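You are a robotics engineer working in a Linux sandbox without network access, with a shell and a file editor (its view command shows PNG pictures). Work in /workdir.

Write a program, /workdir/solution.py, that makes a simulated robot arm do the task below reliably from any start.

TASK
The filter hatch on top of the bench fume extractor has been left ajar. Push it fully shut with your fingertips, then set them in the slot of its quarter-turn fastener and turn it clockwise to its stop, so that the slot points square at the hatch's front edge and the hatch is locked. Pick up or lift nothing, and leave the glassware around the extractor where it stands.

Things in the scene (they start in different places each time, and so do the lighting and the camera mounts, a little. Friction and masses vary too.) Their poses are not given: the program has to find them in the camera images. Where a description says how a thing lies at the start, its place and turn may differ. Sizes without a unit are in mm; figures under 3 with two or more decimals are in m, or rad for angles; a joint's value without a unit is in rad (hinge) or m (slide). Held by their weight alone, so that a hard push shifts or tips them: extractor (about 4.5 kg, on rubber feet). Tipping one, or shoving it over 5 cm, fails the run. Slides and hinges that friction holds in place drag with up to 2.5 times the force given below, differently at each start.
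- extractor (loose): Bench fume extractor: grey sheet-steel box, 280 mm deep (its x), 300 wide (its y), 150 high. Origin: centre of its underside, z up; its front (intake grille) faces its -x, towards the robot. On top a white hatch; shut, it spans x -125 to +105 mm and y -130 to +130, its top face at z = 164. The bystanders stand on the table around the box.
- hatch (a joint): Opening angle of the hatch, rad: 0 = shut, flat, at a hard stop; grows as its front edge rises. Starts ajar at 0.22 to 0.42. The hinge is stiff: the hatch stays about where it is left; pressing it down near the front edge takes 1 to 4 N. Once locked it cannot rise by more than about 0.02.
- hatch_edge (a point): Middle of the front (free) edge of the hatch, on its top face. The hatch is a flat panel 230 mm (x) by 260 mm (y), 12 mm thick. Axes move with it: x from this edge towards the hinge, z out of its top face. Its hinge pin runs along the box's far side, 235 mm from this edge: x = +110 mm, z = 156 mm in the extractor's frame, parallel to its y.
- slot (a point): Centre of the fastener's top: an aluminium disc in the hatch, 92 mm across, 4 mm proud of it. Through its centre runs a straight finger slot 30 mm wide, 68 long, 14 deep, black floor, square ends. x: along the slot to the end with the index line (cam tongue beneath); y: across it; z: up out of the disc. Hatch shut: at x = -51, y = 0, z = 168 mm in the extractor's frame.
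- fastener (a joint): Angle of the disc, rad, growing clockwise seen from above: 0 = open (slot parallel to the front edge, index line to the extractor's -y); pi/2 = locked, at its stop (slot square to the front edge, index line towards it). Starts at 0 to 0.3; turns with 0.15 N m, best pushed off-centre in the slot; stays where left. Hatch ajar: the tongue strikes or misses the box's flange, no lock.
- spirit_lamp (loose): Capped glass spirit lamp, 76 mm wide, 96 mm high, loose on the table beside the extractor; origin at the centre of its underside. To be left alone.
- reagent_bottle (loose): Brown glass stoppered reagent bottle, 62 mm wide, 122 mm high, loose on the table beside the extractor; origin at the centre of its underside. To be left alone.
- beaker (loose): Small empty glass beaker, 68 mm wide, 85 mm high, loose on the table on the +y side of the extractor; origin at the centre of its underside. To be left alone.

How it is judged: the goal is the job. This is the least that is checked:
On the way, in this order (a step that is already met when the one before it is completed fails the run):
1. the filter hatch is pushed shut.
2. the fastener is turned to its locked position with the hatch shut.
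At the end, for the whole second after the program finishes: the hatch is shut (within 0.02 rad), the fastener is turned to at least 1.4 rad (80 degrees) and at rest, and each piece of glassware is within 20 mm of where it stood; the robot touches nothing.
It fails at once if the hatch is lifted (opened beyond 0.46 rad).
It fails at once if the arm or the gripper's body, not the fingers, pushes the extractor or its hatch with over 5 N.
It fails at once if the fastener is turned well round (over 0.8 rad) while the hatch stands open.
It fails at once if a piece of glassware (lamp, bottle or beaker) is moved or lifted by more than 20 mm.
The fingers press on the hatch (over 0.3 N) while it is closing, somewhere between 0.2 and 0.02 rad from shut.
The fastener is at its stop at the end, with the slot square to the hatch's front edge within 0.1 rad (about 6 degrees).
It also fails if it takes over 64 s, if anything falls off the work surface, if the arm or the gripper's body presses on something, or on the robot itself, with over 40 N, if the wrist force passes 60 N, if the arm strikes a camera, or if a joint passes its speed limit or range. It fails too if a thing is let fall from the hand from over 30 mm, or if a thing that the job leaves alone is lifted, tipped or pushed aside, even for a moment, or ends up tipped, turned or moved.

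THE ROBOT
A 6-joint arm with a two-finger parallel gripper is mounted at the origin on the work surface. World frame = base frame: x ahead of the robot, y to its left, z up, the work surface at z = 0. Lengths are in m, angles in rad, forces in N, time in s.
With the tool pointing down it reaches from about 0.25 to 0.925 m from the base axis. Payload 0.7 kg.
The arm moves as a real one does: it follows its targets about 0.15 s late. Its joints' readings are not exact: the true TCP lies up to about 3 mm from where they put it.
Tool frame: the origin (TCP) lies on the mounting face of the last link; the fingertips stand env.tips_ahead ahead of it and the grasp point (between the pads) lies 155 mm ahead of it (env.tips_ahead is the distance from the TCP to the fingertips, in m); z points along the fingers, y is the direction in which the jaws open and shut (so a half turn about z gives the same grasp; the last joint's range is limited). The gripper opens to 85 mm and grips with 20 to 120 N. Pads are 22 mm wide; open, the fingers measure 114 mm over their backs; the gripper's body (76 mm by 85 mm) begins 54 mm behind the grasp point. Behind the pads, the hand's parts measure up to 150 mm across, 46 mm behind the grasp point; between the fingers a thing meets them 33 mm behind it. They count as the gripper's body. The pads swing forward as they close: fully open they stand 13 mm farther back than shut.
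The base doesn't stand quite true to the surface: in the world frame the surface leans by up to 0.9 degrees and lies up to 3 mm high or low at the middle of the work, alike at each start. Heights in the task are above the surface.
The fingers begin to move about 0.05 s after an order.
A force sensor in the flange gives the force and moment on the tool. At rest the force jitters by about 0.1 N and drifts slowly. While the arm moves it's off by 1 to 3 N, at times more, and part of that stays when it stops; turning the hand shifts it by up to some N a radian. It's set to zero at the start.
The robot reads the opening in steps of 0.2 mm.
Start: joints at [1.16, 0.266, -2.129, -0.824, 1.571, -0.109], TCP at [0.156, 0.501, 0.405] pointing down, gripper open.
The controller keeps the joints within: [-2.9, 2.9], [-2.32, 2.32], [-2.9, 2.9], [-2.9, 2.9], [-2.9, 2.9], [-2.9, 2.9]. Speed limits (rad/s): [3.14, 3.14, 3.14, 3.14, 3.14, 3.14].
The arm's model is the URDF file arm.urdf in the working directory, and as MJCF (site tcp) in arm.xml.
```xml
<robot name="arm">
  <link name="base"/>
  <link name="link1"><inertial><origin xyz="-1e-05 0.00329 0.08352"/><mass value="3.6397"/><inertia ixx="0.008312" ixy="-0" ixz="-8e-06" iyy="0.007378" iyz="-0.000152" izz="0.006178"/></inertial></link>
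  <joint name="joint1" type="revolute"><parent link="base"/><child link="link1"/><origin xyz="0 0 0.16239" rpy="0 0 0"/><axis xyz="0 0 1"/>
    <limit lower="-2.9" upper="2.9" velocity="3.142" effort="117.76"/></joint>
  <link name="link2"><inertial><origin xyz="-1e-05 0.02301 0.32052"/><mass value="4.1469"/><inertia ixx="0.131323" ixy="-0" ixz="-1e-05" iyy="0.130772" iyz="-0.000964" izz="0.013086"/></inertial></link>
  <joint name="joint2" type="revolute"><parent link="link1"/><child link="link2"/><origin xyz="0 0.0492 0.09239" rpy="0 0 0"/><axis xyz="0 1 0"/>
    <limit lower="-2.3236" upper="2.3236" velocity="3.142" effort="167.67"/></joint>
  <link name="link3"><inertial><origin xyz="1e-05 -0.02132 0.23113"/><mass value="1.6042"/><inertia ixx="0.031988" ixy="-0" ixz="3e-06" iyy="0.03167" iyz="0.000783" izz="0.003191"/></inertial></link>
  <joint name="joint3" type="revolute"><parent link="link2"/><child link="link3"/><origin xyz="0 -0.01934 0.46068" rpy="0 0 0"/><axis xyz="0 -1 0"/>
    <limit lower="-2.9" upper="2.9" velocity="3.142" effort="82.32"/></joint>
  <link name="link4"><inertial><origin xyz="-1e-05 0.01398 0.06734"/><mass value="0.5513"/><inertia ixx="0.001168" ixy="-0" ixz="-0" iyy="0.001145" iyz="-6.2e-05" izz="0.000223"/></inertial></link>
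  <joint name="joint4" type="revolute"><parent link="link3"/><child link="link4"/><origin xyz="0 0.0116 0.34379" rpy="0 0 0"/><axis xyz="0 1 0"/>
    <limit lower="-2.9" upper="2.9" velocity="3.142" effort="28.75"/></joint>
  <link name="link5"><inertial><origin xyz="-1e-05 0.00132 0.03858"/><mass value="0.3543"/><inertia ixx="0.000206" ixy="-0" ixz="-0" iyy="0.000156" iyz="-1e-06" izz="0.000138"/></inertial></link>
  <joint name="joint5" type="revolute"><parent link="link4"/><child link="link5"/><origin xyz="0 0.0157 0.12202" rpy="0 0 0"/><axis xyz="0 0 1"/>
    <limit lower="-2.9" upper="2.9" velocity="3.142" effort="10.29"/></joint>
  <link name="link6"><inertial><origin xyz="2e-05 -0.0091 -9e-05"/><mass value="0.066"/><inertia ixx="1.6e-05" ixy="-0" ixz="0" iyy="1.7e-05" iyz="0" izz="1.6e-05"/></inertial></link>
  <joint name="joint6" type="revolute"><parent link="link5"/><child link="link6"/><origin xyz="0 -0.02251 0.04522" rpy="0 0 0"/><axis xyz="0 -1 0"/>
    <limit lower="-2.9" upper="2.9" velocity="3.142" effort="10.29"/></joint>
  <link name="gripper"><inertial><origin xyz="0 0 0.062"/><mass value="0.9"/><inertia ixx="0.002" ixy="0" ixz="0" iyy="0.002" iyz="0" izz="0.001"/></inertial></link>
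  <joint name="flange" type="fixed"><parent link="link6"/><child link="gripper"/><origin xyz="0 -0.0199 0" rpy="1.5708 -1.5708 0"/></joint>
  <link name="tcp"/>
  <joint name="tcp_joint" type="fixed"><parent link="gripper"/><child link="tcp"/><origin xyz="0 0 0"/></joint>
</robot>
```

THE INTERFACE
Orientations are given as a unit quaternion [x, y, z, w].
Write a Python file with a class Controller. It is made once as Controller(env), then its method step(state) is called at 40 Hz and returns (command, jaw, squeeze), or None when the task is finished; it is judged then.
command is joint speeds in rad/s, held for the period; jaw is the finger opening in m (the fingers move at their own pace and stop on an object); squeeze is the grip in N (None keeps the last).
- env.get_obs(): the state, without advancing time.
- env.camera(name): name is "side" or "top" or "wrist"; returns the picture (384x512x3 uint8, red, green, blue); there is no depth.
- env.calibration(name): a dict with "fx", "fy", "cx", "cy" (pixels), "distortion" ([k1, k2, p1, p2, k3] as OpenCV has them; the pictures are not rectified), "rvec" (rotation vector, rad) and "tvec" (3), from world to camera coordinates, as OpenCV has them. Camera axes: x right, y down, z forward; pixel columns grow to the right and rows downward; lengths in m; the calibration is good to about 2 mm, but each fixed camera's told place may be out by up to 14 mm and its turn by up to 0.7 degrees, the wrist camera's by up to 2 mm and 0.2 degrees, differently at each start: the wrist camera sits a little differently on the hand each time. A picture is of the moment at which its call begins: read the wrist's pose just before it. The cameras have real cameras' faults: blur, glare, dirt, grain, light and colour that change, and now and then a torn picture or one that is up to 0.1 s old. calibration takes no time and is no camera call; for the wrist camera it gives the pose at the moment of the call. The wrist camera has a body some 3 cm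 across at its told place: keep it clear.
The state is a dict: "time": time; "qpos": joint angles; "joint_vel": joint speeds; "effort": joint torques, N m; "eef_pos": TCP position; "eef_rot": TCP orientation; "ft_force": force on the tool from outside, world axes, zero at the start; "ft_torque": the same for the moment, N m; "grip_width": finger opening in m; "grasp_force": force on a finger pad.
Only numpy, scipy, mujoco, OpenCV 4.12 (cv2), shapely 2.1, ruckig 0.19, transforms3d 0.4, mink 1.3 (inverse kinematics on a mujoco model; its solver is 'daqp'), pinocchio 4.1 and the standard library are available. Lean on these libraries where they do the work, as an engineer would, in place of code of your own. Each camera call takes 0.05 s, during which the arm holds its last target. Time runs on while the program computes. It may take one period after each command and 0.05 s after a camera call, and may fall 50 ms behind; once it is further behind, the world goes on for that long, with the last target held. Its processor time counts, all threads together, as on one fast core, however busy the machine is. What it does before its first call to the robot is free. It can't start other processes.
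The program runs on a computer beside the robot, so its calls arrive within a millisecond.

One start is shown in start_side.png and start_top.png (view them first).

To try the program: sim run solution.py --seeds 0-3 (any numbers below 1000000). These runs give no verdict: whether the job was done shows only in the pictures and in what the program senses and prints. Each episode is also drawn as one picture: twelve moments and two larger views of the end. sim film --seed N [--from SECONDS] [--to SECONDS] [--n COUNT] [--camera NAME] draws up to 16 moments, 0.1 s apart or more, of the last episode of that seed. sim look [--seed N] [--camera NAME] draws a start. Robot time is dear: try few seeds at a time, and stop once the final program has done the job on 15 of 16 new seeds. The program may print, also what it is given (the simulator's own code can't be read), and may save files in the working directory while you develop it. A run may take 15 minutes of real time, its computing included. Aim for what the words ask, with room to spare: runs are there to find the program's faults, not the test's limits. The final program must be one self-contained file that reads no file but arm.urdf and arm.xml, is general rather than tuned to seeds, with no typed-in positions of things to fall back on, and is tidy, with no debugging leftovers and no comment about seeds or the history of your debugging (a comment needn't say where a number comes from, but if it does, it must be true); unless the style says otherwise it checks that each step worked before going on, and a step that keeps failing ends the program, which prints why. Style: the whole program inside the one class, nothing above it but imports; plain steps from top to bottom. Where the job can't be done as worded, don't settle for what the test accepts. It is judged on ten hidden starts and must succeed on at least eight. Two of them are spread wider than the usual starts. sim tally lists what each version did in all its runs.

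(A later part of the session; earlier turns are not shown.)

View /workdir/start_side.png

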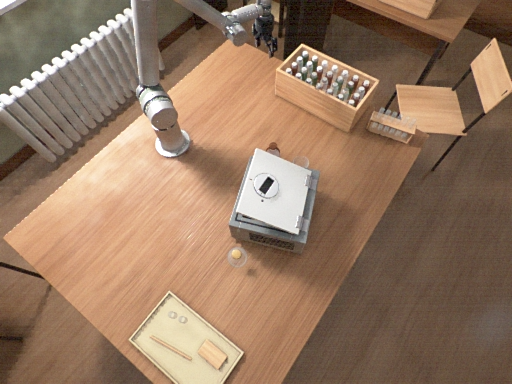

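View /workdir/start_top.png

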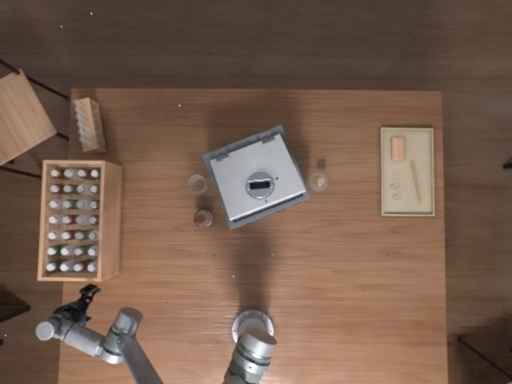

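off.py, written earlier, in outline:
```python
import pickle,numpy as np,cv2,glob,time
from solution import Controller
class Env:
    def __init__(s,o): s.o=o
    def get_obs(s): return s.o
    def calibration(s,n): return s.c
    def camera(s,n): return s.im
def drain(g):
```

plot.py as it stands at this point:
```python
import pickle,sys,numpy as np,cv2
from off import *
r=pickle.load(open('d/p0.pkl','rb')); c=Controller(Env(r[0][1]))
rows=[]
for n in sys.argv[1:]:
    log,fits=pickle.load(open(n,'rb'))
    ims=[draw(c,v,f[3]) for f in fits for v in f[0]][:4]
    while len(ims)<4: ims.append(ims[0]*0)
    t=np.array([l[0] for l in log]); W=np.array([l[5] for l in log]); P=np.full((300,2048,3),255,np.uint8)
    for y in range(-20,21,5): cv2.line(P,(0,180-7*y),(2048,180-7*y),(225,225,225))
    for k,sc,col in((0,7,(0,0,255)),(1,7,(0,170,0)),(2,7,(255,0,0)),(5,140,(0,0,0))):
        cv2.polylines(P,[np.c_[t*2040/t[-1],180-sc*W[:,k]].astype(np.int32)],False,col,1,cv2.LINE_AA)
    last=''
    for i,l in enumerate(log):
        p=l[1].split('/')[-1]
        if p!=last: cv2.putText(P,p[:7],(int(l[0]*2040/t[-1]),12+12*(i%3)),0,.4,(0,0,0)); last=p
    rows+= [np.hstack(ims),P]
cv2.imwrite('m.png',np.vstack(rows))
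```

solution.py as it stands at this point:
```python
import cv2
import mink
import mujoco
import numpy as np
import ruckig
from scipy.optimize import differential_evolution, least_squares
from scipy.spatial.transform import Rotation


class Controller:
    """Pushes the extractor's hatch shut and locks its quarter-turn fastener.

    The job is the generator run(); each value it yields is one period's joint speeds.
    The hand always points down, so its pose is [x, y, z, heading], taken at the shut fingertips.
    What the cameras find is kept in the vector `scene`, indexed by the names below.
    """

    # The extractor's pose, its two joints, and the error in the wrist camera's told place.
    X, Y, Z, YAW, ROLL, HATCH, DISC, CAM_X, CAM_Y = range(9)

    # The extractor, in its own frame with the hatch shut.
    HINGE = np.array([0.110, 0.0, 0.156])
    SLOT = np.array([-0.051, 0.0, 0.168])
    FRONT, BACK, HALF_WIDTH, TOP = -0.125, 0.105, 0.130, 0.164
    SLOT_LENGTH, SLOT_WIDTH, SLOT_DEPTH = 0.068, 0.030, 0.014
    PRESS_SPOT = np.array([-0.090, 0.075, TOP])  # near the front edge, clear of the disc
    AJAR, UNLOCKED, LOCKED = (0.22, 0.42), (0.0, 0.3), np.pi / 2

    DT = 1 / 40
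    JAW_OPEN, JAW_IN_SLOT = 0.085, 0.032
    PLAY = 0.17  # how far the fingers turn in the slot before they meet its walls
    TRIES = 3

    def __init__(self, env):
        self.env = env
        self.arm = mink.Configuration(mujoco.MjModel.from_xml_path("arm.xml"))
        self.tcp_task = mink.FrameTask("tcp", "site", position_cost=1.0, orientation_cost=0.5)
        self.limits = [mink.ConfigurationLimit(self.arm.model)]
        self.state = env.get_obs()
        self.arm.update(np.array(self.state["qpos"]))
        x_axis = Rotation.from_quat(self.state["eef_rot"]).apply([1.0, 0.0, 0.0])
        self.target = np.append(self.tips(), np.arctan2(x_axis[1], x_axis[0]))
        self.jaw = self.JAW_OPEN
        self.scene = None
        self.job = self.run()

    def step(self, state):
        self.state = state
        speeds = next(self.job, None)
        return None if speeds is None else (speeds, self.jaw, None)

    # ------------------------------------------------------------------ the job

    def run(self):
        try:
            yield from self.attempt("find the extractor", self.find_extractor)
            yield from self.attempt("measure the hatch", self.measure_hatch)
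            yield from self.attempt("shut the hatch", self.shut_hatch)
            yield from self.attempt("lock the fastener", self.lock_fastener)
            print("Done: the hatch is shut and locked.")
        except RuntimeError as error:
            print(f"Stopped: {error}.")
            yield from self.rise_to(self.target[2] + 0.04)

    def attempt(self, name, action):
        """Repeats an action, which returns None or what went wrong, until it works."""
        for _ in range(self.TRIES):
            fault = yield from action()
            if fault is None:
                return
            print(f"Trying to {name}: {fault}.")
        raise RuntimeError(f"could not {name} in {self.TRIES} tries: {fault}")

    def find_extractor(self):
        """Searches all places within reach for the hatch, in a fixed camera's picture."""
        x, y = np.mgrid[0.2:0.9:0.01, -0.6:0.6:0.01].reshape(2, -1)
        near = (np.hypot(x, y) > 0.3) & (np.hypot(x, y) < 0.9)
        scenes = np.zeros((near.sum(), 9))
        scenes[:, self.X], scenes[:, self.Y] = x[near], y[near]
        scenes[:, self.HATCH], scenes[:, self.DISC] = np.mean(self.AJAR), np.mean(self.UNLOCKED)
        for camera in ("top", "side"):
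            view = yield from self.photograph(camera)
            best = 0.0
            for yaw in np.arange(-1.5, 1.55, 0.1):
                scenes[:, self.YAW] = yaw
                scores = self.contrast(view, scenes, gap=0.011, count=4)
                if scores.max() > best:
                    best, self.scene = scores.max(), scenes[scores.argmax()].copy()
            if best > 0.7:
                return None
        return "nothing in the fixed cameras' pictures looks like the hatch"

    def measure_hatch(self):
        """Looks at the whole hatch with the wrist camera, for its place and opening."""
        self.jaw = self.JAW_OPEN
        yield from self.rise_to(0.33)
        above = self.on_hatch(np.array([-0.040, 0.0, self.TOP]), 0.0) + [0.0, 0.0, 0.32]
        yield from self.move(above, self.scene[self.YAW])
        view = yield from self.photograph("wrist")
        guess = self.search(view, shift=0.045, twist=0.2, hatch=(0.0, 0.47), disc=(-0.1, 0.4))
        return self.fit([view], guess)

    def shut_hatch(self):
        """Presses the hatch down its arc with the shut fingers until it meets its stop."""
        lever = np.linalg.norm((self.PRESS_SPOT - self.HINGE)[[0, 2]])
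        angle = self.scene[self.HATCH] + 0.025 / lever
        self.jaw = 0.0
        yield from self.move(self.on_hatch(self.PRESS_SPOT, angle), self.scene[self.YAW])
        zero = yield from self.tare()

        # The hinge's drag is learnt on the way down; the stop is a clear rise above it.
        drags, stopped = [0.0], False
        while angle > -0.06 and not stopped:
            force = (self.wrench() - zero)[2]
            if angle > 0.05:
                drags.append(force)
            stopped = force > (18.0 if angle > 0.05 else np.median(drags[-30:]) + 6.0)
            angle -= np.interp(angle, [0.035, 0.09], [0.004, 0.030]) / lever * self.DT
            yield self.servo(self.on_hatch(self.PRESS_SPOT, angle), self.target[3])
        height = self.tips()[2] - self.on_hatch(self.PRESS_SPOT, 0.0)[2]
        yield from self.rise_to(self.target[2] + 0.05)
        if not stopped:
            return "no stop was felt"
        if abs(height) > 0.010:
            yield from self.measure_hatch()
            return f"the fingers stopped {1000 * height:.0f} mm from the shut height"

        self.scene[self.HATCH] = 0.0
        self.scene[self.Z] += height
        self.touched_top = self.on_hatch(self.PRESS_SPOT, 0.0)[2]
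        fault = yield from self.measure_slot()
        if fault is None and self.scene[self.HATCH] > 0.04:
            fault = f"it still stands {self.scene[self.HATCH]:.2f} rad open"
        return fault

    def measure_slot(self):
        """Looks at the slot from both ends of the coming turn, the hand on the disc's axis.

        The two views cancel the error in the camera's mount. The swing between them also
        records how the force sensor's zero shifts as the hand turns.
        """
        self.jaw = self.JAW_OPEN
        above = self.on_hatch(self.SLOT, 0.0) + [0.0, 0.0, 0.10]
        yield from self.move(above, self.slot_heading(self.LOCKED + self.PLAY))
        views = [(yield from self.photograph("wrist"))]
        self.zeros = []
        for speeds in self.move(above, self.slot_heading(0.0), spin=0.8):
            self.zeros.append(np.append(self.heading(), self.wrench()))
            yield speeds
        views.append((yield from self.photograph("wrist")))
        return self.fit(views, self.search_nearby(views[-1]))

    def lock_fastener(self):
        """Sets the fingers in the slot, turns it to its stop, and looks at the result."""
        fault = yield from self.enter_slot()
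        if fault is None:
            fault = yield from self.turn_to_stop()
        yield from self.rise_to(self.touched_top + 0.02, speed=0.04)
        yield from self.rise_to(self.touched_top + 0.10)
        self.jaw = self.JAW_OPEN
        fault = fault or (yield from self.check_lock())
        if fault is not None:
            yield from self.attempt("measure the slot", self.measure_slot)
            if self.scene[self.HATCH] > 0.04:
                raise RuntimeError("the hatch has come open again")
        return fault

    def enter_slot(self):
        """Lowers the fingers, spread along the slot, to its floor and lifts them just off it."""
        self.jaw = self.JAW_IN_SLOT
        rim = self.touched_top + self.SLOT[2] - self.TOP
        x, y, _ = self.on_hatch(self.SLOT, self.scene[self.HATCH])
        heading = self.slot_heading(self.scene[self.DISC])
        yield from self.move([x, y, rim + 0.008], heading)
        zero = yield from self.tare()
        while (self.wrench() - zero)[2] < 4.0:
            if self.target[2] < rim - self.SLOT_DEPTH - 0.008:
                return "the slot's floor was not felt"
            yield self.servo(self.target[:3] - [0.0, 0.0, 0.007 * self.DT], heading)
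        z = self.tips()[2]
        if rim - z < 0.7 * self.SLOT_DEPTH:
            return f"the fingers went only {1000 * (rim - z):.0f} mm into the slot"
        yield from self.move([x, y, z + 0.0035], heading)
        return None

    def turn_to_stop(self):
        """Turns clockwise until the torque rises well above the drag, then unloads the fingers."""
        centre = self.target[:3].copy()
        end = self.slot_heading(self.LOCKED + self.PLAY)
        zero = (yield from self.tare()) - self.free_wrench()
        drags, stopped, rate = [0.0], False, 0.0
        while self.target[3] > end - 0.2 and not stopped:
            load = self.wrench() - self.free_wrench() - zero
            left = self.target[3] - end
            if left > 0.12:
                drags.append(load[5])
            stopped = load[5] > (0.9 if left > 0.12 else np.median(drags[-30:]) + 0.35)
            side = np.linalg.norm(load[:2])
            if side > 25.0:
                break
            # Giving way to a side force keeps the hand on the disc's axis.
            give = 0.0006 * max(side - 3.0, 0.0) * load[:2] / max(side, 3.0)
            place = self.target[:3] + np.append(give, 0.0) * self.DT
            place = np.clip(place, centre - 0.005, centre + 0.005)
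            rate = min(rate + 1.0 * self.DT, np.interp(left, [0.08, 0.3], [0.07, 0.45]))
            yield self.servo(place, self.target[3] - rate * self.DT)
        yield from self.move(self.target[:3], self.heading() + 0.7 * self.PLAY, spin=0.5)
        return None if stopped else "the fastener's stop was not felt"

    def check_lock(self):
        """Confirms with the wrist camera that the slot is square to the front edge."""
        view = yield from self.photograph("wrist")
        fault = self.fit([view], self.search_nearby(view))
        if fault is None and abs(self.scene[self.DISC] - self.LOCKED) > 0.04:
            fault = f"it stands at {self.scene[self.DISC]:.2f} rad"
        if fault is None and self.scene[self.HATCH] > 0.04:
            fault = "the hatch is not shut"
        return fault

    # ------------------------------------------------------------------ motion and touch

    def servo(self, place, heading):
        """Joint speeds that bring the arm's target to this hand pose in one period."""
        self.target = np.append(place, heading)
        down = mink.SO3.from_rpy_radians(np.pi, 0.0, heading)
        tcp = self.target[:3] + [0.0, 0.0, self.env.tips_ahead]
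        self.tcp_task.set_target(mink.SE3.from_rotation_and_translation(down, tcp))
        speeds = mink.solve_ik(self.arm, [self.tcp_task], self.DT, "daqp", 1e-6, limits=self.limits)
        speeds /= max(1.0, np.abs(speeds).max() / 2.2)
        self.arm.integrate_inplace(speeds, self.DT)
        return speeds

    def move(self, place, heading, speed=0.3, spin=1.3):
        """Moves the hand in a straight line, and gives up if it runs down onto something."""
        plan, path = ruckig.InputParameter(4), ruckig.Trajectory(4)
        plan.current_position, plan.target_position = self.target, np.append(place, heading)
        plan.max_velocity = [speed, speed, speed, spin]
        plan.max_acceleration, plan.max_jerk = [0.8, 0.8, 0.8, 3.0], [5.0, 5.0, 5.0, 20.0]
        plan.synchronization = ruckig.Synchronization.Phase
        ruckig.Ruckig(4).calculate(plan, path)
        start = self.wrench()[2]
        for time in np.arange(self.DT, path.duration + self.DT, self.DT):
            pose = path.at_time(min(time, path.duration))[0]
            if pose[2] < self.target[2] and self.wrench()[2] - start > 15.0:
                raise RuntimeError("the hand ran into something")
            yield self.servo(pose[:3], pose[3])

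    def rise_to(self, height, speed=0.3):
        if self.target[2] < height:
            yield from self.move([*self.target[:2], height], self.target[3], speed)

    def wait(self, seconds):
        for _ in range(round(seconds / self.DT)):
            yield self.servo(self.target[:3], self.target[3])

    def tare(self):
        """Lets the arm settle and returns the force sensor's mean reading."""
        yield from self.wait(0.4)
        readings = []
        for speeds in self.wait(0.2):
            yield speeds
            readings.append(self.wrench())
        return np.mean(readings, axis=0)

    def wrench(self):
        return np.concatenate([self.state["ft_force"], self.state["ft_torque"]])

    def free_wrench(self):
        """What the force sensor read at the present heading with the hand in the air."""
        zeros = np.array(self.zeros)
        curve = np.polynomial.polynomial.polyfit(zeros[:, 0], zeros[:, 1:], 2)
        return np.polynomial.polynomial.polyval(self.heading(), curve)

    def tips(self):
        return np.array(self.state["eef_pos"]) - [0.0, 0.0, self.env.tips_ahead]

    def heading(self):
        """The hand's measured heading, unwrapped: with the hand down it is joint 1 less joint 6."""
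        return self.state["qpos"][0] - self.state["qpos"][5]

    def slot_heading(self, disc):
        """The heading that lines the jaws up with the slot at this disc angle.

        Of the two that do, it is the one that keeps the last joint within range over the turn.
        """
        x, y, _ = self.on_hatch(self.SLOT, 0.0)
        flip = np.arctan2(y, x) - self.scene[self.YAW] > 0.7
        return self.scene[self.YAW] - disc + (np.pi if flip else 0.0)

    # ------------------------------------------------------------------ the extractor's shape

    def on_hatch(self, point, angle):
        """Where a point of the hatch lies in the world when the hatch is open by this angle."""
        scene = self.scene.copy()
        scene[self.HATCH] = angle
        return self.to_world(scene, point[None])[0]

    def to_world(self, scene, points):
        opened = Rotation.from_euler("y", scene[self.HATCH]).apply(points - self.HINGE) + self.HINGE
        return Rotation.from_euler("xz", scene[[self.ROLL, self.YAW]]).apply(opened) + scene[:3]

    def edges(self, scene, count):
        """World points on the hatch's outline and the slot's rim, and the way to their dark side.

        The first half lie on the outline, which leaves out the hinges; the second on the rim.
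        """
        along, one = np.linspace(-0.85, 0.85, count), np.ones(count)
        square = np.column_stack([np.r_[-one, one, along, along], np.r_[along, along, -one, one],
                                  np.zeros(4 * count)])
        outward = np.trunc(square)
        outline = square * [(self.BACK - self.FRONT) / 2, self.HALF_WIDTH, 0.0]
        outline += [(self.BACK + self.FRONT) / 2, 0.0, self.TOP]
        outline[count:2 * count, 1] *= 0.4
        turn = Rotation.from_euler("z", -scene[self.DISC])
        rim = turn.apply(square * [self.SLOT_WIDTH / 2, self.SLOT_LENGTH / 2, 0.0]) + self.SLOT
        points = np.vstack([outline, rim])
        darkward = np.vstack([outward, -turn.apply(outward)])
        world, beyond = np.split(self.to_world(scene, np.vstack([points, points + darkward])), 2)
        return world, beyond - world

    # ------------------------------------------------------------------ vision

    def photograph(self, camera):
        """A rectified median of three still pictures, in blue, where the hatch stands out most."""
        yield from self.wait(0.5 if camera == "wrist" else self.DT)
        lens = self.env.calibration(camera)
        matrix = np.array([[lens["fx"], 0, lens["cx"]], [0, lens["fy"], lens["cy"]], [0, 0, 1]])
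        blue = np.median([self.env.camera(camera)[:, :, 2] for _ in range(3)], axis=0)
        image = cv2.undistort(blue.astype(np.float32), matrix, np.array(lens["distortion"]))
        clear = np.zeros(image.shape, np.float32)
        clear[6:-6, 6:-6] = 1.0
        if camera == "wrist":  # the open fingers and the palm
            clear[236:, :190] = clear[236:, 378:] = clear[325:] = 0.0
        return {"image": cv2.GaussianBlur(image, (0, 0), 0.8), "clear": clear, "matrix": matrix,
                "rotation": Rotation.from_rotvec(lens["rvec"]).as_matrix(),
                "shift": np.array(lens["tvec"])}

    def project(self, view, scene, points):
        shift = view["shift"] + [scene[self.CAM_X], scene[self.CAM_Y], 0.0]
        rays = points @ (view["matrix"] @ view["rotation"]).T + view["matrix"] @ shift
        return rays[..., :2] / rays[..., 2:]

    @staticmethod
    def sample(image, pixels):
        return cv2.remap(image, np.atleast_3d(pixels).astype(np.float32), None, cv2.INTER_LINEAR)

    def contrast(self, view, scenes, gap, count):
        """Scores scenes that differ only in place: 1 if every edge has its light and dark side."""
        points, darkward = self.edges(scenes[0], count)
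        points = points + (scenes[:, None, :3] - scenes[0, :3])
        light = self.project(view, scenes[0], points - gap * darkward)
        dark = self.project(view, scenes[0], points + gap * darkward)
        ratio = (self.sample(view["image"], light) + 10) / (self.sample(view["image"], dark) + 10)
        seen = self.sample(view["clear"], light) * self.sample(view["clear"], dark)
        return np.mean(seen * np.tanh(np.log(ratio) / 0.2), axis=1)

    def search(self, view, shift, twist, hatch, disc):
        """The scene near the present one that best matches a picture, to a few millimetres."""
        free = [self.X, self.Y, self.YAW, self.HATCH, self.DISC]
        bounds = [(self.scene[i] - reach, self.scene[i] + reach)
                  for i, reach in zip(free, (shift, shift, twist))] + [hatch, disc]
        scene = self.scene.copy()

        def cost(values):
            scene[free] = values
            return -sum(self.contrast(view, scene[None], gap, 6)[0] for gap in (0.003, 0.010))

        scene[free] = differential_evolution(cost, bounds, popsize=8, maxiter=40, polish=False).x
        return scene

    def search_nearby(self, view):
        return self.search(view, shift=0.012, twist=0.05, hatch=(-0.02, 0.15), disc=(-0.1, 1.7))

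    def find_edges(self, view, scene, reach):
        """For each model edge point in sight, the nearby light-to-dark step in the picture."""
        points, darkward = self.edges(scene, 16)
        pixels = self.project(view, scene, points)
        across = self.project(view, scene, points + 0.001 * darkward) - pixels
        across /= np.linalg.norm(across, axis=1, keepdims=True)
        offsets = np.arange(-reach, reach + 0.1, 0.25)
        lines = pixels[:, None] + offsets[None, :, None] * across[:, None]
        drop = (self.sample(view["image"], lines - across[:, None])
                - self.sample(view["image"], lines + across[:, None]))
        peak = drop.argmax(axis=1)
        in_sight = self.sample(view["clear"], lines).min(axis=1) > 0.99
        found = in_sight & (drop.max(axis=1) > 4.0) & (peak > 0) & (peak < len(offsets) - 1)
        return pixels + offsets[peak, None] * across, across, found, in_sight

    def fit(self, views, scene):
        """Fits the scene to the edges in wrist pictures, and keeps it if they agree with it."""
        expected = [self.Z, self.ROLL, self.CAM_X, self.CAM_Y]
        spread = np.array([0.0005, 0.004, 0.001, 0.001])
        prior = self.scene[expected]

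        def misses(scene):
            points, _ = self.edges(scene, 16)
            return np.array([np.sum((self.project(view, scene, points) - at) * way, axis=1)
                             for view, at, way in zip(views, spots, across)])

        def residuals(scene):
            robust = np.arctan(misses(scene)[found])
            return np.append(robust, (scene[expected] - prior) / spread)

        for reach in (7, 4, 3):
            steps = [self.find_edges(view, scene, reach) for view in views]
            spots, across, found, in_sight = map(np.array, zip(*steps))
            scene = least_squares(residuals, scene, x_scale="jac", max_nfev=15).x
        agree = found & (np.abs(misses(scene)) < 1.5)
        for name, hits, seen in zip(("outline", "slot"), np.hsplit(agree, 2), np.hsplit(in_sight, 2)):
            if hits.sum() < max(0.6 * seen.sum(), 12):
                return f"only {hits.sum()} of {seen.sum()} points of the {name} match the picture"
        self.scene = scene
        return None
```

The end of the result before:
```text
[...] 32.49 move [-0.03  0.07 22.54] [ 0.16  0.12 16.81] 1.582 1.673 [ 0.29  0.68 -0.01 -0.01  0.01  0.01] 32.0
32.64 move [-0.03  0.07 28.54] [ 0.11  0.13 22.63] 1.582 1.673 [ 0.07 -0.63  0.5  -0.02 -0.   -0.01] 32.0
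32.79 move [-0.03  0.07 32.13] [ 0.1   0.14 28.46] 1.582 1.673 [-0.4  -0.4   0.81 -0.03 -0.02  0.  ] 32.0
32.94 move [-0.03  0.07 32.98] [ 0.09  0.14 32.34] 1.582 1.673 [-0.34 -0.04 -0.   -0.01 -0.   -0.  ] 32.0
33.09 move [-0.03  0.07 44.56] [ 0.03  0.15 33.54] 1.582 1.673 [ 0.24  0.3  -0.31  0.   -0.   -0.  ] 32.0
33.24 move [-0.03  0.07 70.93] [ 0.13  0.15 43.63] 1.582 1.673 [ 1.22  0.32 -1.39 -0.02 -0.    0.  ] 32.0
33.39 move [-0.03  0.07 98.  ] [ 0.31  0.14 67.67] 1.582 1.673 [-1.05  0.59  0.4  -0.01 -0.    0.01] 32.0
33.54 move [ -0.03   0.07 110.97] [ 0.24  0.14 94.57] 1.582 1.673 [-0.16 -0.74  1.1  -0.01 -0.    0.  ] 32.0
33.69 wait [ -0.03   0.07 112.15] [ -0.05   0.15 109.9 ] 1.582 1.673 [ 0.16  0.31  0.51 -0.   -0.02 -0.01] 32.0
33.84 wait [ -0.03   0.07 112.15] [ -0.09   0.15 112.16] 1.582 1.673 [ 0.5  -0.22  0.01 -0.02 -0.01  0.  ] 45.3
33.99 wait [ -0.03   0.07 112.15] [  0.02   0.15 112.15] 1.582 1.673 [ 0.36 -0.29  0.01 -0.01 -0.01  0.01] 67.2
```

```bash
cd /workdir; python3 - <<'E'
s=open('solution.py').read()
def rep(a,b):
    global s
    assert s.count(a)==1,a
    s=s.replace(a,b)
rep("PLAY = 0.17","PLAY = 0.20")
rep("    TRIES = 3\n","    TRIES = 3\n    LAST_RETRY = 47.0  # s; a step begun again later than this might not end in time\n")
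rep("""        self.scene = None
""","""        self.scene = None
        self.touched_top = None  # height at which the fingertips met the shut hatch
        self.half_turn = None  # 0 or pi: which way round the hand goes into the slot
        self.zeros = None  # headings, each with the force sensor's reading in the air
""")
rep('''            print("Done: the hatch is shut and locked.")''','''            print(f"Done: the hatch is shut and locked. The wrist camera puts the hatch at "
                  f"{self.scene[self.HATCH]:.3f} rad and the fastener at {self.scene[self.DISC]:.3f}.")''')
rep('''{fault}.")
        raise RuntimeError(f"could not {name} in {self.TRIES} tries: {fault}")''','''{fault}.")
            if self.state["time"] > self.LAST_RETRY:
                raise RuntimeError(f"no time is left to {name}: {fault}")
        raise RuntimeError(f"could not {name} in {self.TRIES} tries: {fault}")''')
rep('''        above = self.on_hatch(np.array([-0.040, 0.0, self.TOP]), 0.0) + [0.0, 0.0, 0.32]
''','''        above = self.on_hatch(np.array([-0.040, 0.0, self.TOP]), 0.0)
        above[2] += np.interp(np.hypot(*above[:2]), [0.68, 0.85], [0.32, 0.18])  # within reach
''')
rep("            yield from self.measure_hatch()\n",'            yield from self.attempt("measure the hatch", self.measure_hatch)\n')
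rep('''        fault = yield from self.measure_slot()
        if fault is None and self.scene[self.HATCH] > 0.04:
            fault = f"it still stands {self.scene[self.HATCH]:.2f} rad open"
        return fault
''','''        yield from self.attempt("measure the slot", self.measure_slot)
        if self.scene[self.HATCH] > self.SEEN_SHUT:
            return f"it still stands {self.scene[self.HATCH]:.2f} rad open"
        return None
''')
rep("np.pi / 2\n\n","np.pi / 2\n    SEEN_SHUT = 0.035  # the opening the camera sees includes the table's lean\n\n")
rep('''[0.0, 0.0, 0.10]
        yield from self.move(above, self.slot_heading(self.LOCKED''','''[0.0, 0.0, 0.10]
        # The hand goes whichever way round keeps the last joint within range over the turn.
        askew = np.arctan2(above[1], above[0]) - self.scene[self.YAW]
        self.half_turn = np.pi if askew > 0.7 else 0.0
        yield from self.move(above, self.slot_heading(self.LOCKED''')
a=s.index('        """The heading that lines'); b=s.index('    # ------------------------------------------------------------------ the extractor')
s=s[:a]+'''        """The heading that lines the jaws up with the slot at this disc angle."""
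        return self.scene[self.YAW] - disc + self.half_turn

'''+s[b:]
a=s.index('        fault = fault or (yield'); b=s.index('    def enter_slot')
s=s[:a]+'''        if fault is None:
            yield from self.attempt("see the fastener", self.look_at_result)
            if abs(self.scene[self.DISC] - self.LOCKED) > 0.04:
                fault = f"it stands at {self.scene[self.DISC]:.2f} rad"
        if fault is not None and self.state["time"] < self.LAST_RETRY:
            yield from self.attempt("measure the slot", self.measure_slot)
        if self.scene[self.HATCH] > self.SEEN_SHUT:
            raise RuntimeError("the hatch has come open again")
        return fault

'''+s[b:]
a=s.index('    def check_lock'); b=s.index('    # ------------------------------------------------------------------ motion')
s=s[:a]+'''    def look_at_result(self):
        """Measures the hatch and the fastener again, from where the hand now is."""
        view = yield from self.photograph("wrist")
        return self.fit([view], self.search_nearby(view))

'''+s[b:]
rep("        self.jaw = self.JAW_OPEN\n        if fault is None:\n            yield from self.attempt(\"see","        if fault is None:\n            yield from self.attempt(\"see")
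rep("        yield from self.rise_to(self.touched_top + 0.10)\n","        self.jaw = self.JAW_OPEN\n        yield from self.rise_to(self.touched_top + 0.10)\n")
open('solution.py','w').write(s)
E
cat > stress.py <<'E'
import sys
from off import *
np.set_printoptions(precision=4,suppress=True,linewidth=150)
r=pickle.load(open('d/p0.pkl','rb')); c=Controller(Env(r[0][1])); rng=np.random.default_rng(0)
for n in sys.argv[1:]:
    log,fits=pickle.load(open(n,'rb'))
    for k,(views,prior,g,res) in enumerate(fits):
        out=[];nf=0
        for i in range(8):
            c.scene=prior.copy(); c.scene[[0,1,3]]=res[[0,1,3]]+rng.uniform(-1,1,3)*([.03,.03,.12] if k==0 else [.006,.006,.02])
            gg=c.search(views[0],.045,.2,(0,.47),(-.1,.4)) if k==0 else c.search_nearby(views[-1])
            f=c.fit(views,gg)
            if f: nf+=1
            else: out.append(c.scene-res)
        sh=[]
        for v in views:
            sp,ac,fo,ins=c.find_edges(v,res,3); m=np.abs(np.sum((c.project(v,res,c.edges(res,16)[0])-sp)*ac,1))<1.5
            sh+=[round((fo&m)[h].sum()/ins[h].sum(),2) for h in (slice(0,64),slice(64,128))]
        print(n,k,'fail',nf,np.abs(out).max(0)[:7],np.array(sh))
E
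OMP_NUM_THREADS=1 python3 stress.py d/r*.pkl
cat > kin.py <<'E'
from off import *
r=pickle.load(open('d/p0.pkl','rb')); rng=np.random.default_rng(0); worst=0;vm=0;qm=np.zeros(6)
for i in range(60):
    c=Controller(Env(r[0][1])); c.scene=np.zeros(9); c.scene[[0,1,3]]=rng.uniform([.42,-.3,-1.2],[.76,.3,1.2])
    def go(p,h,**k):
        global worst,vm,qm
        for v in c.move(p,h,**k): vm=max(vm,abs(v).max()); qm=np.maximum(qm,abs(c.arm.q))
        T=c.arm.get_transform_frame_to_world('tcp','site'); worst=max(worst,np.linalg.norm(T.translation()-[0,0,.1734]-p),abs(c.arm.q[0]-c.arm.q[5]-h))
    go([*c.target[:2],.33],c.target[3]); a=c.on_hatch(np.array([-.04,0,.164]),0); a[2]+=np.interp(np.hypot(*a[:2]),[.68,.85],[.32,.18])
    go(a,c.scene[3]); go(a,c.scene[3]); go(c.on_hatch(c.PRESS_SPOT,.5),c.scene[3]); go(c.on_hatch(c.PRESS_SPOT,0),c.scene[3])
    a=c.on_hatch(c.SLOT,0); c.half_turn=np.pi*(np.arctan2(a[1],a[0])-c.scene[3]>.7)
    go(a+[0,0,.1],c.slot_heading(1.77)); go(a+[0,0,.1],c.slot_heading(0),spin=.8); go(a,c.slot_heading(1.97))
print(worst,vm,qm)
E
python3 kin.py
```

```text
d/r214711037.pkl 0 fail 0 [0.     0.     0.     0.0003 0.0002 0.0013 0.0266] [0.97 0.97]
d/r214711037.pkl 1 fail 0 [0.     0.     0.     0.0005 0.0003 0.0003 0.0007] [1. 1. 1. 1.]
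d/r214711037.pkl 2 fail 2 [0.     0.0001 0.     0.0007 0.0001 0.0004 0.002 ] [1. 1.]
d/r214711920.pkl 0 fail 0 [0.     0.0001 0.     0.0006 0.0001 0.0005 0.0003] [1. 1.]
d/r214711920.pkl 1 fail 0 [0.     0.     0.     0.0004 0.0003 0.0004 0.0016] [1. 1. 1. 1.]
d/r214711920.pkl 2 fail 0 [0.     0.0001 0.0001 0.0008 0.0003 0.0023 0.0009] [1. 1.]
3.6733863832960623e-06 1.4856551227256747 [1.15989787 0.96574085 2.68314564 1.27906419 1.57079938 2.55360054]
```

```bash
cd /workdir; python3 - <<'E'
s=open('solution.py').read()
a=s.index('    def search_nearby'); b=s.index('    def find_edges')
s=s[:a]+'''    def search_nearby(self, view):
        """The same search for a hatch whose place is known, with the disc at any angle."""
        scenes = np.tile(self.scene, (37, 1))
        scenes[:, self.DISC] = np.linspace(-0.1, 1.7, len(scenes))
        disc = max(scenes, key=lambda scene: self.contrast(view, scene[None], 0.008, 6)[0])[self.DISC]
        return self.search(view, shift=0.012, twist=0.05, hatch=(-0.02, 0.15),
                           disc=(disc - 0.25, disc + 0.25))

'''+s[b:]
open('solution.py','w').write(s)
E
OMP_NUM_THREADS=1 python3 stress.py d/r*.pkl; cat solution.py wrap.txt > dev.py; sim run dev.py --seeds 11,15,7,3
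```

```text
d/r214711037.pkl 0 fail 0 [0.     0.     0.     0.0005 0.0001 0.0013 0.0359] [0.97 0.97]
d/r214711037.pkl 1 fail 0 [0.     0.0001 0.     0.0003 0.0004 0.0002 0.0009] [1. 1. 1. 1.]
d/r214711037.pkl 2 fail 0 [0.     0.0001 0.     0.0007 0.0001 0.0004 0.002 ] [1. 1.]
d/r214711920.pkl 0 fail 0 [0.     0.     0.     0.0003 0.0001 0.0005 0.0005] [1. 1.]
d/r214711920.pkl 1 fail 0 [0.     0.     0.     0.0003 0.0003 0.0003 0.0006] [1. 1. 1. 1.]
d/r214711920.pkl 2 fail 0 [0.     0.0001 0.0001 0.0009 0.0003 0.0021 0.0007] [1. 1.]
seed 11: ran (34.66 s, 1.08 s of it while the program computed)
  peaks (forces smoothed over 0.04 s; joint_speed as a share of its limit): {'wrist_N': 13.74, 'joint_speed': 0.44}
  printed:
    4.0 fit [ 0.6031  0.0882 -0.0008 -0.5523  0.0008  0.3158  0.2504  0.     -0.0008] None slot [0.5695 0.1086 0.2166] None
    18.3 fit [ 0.6059  0.0893 -0.0033 -0.5516  0.0026 -0.0043  0.2453  0.0013  0.0013] None slot [0.5621 0.1157 0.164 ] 0.16126266848244458
    33.0 fit [ 0.6057  0.0892 -0.0033 -0.5491  0.0028 -0.0096  1.5717  0.0013  0.0012] None slot [0.5619 0.1154 0.1631] 0.16126266848244458
    Done: the hatch is shut and locked. The wrist camera puts the hatch at -0.010 rad and the fastener at 1.572.
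    d/r214889608.pkl
seed 15: ran (34.68 s, 1.12 s of it while the program computed)
  peaks (forces smoothed over 0.04 s; joint_speed as a share of its limit): {'wrist_N': 12.86, 'joint_speed': 0.45}
  printed:
    4.0 fit [ 0.5304  0.1199 -0.0003 -0.6206  0.0005  0.2569  0.1619  0.     -0.0003] None slot [0.4956 0.1446 0.2082] None
    18.2 fit [ 0.5295  0.1178 -0.0023 -0.62   -0.0001  0.0026  0.1625 -0.0013 -0.0004] None slot [0.488  0.1475 0.1662] 0.16110335741727894
    33.0 fit [ 0.5296  0.1179 -0.002  -0.6237 -0.0009  0.0039  1.5681 -0.0013 -0.0002] None slot [0.4883 0.1478 0.1666] 0.16110335741727894
    Done: the hatch is shut and locked. The wrist camera puts the hatch at 0.004 rad and the fastener at 1.568.
    d/r214889501.pkl
seed 7: ran (35.18 s, 1.08 s of it while the program computed)
  peaks (forces smoothed over 0.04 s; joint_speed as a share of its limit): {'wrist_N': 14.39, 'joint_speed': 0.45}
  printed:
    4.0 fit [ 0.5     0.1242 -0.0007 -0.5097  0.0016  0.3744  0.1886  0.     -0.0007] None slot [0.4689 0.1412 0.2253] None
    18.8 fit [ 0.5006  0.1239 -0.0029 -0.511   0.0039  0.0004  0.1901  0.0002  0.    ] None slot [0.4558 0.1482 0.1651] 0.16098622265206253
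    33.5 fit [ 0.5006  0.124  -0.0028 -0.5089  0.0039 -0.0035  1.5721  0.0002  0.0001] None slot [0.4557 0.1483 0.1646] 0.16098622265206253
    Done: the hatch is shut and locked. The wrist camera puts the hatch at -0.003 rad and the fastener at 1.572.
    d/r214890936.pkl
seed 3: ran (36.18 s, 1.05 s of it while the program computed)
  peaks (forces smoothed over 0.04 s; joint_speed as a share of its limit): {'wrist_N': 15.85, 'joint_speed': 0.38}
  printed:
    4.8 fit [ 0.5081 -0.1609 -0.0004 -0.0031  0.0007  0.335   0.2127 -0.     -0.0004] None slot [ 0.47   -0.161   0.2199] None
    19.7 fit [ 0.5075 -0.1608 -0.0026 -0.0046  0.0005 -0.0007  0.2093  0.0004 -0.0004] None slot [ 0.4565 -0.1606  0.1653] 0.16058784411477345
    34.6 fit [ 0.5073 -0.1612 -0.0023 -0.0048  0.0004 -0.0066  1.5756  0.0004 -0.0001] None slot [ 0.4562 -0.1611  0.1647] 0.16058784411477345
    Done: the hatch is shut and locked. The wrist camera puts the hatch at -0.007 rad and the fastener at 1.576.
    d/r214889507.pkl
seed 3 drawn, picture: /workdir/pics/film_8_3.png
seed 7 drawn, picture: /workdir/pics/film_8_7.png
seed 11 drawn, picture: /workdir/pics/film_8_11.png
seed 15 drawn, picture: /workdir/pics/film_8_15.png
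4 run
```

```bash
cd /workdir; F="d/r214889608.pkl d/r214889501.pkl d/r214890936.pkl d/r214889507.pkl"; python3 plot.py $F;  OMP_NUM_THREADS=1 python3 stress.py $F
```

View /workdir/m.png

View /workdir/pics/film_8_15.png

```text
d/r214889608.pkl 0 fail 0 [0.     0.     0.     0.0003 0.0001 0.0006 0.004 ] [1. 1.]
d/r214889608.pkl 1 fail 0 [0.     0.0001 0.0001 0.0004 0.0005 0.0005 0.0006] [1. 1. 1. 1.]
d/r214889608.pkl 2 fail 0 [0.     0.0001 0.0001 0.0011 0.0002 0.0006 0.0017] [1. 1.]
d/r214889501.pkl 0 fail 0 [0.     0.     0.     0.0003 0.0002 0.0005 0.0021] [1. 1.]
d/r214889501.pkl 1 fail 0 [0.     0.     0.     0.0005 0.0002 0.0003 0.0006] [1. 1. 1. 1.]
d/r214889501.pkl 2 fail 0 [0.0001 0.0001 0.     0.0004 0.0004 0.0005 0.0019] [1.   0.94]
d/r214890936.pkl 0 fail 0 [0.     0.0001 0.     0.0007 0.0002 0.0006 0.0023] [1. 1.]
d/r214890936.pkl 1 fail 0 [0.0001 0.     0.     0.0006 0.0004 0.0004 0.0007] [1. 1. 1. 1.]
d/r214890936.pkl 2 fail 0 [0.     0.0001 0.0001 0.0015 0.0005 0.001  0.0017] [1. 1.]
d/r214889507.pkl 0 fail 0 [0.0001 0.     0.     0.0003 0.0002 0.0009 0.0051] [1. 1.]
d/r214889507.pkl 1 fail 0 [0.     0.     0.     0.0002 0.0003 0.0007 0.0005] [1. 1. 1. 1.]
d/r214889507.pkl 2 fail 0 [0.     0.     0.     0.001  0.0001 0.0007 0.0021] [1. 1.]
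```

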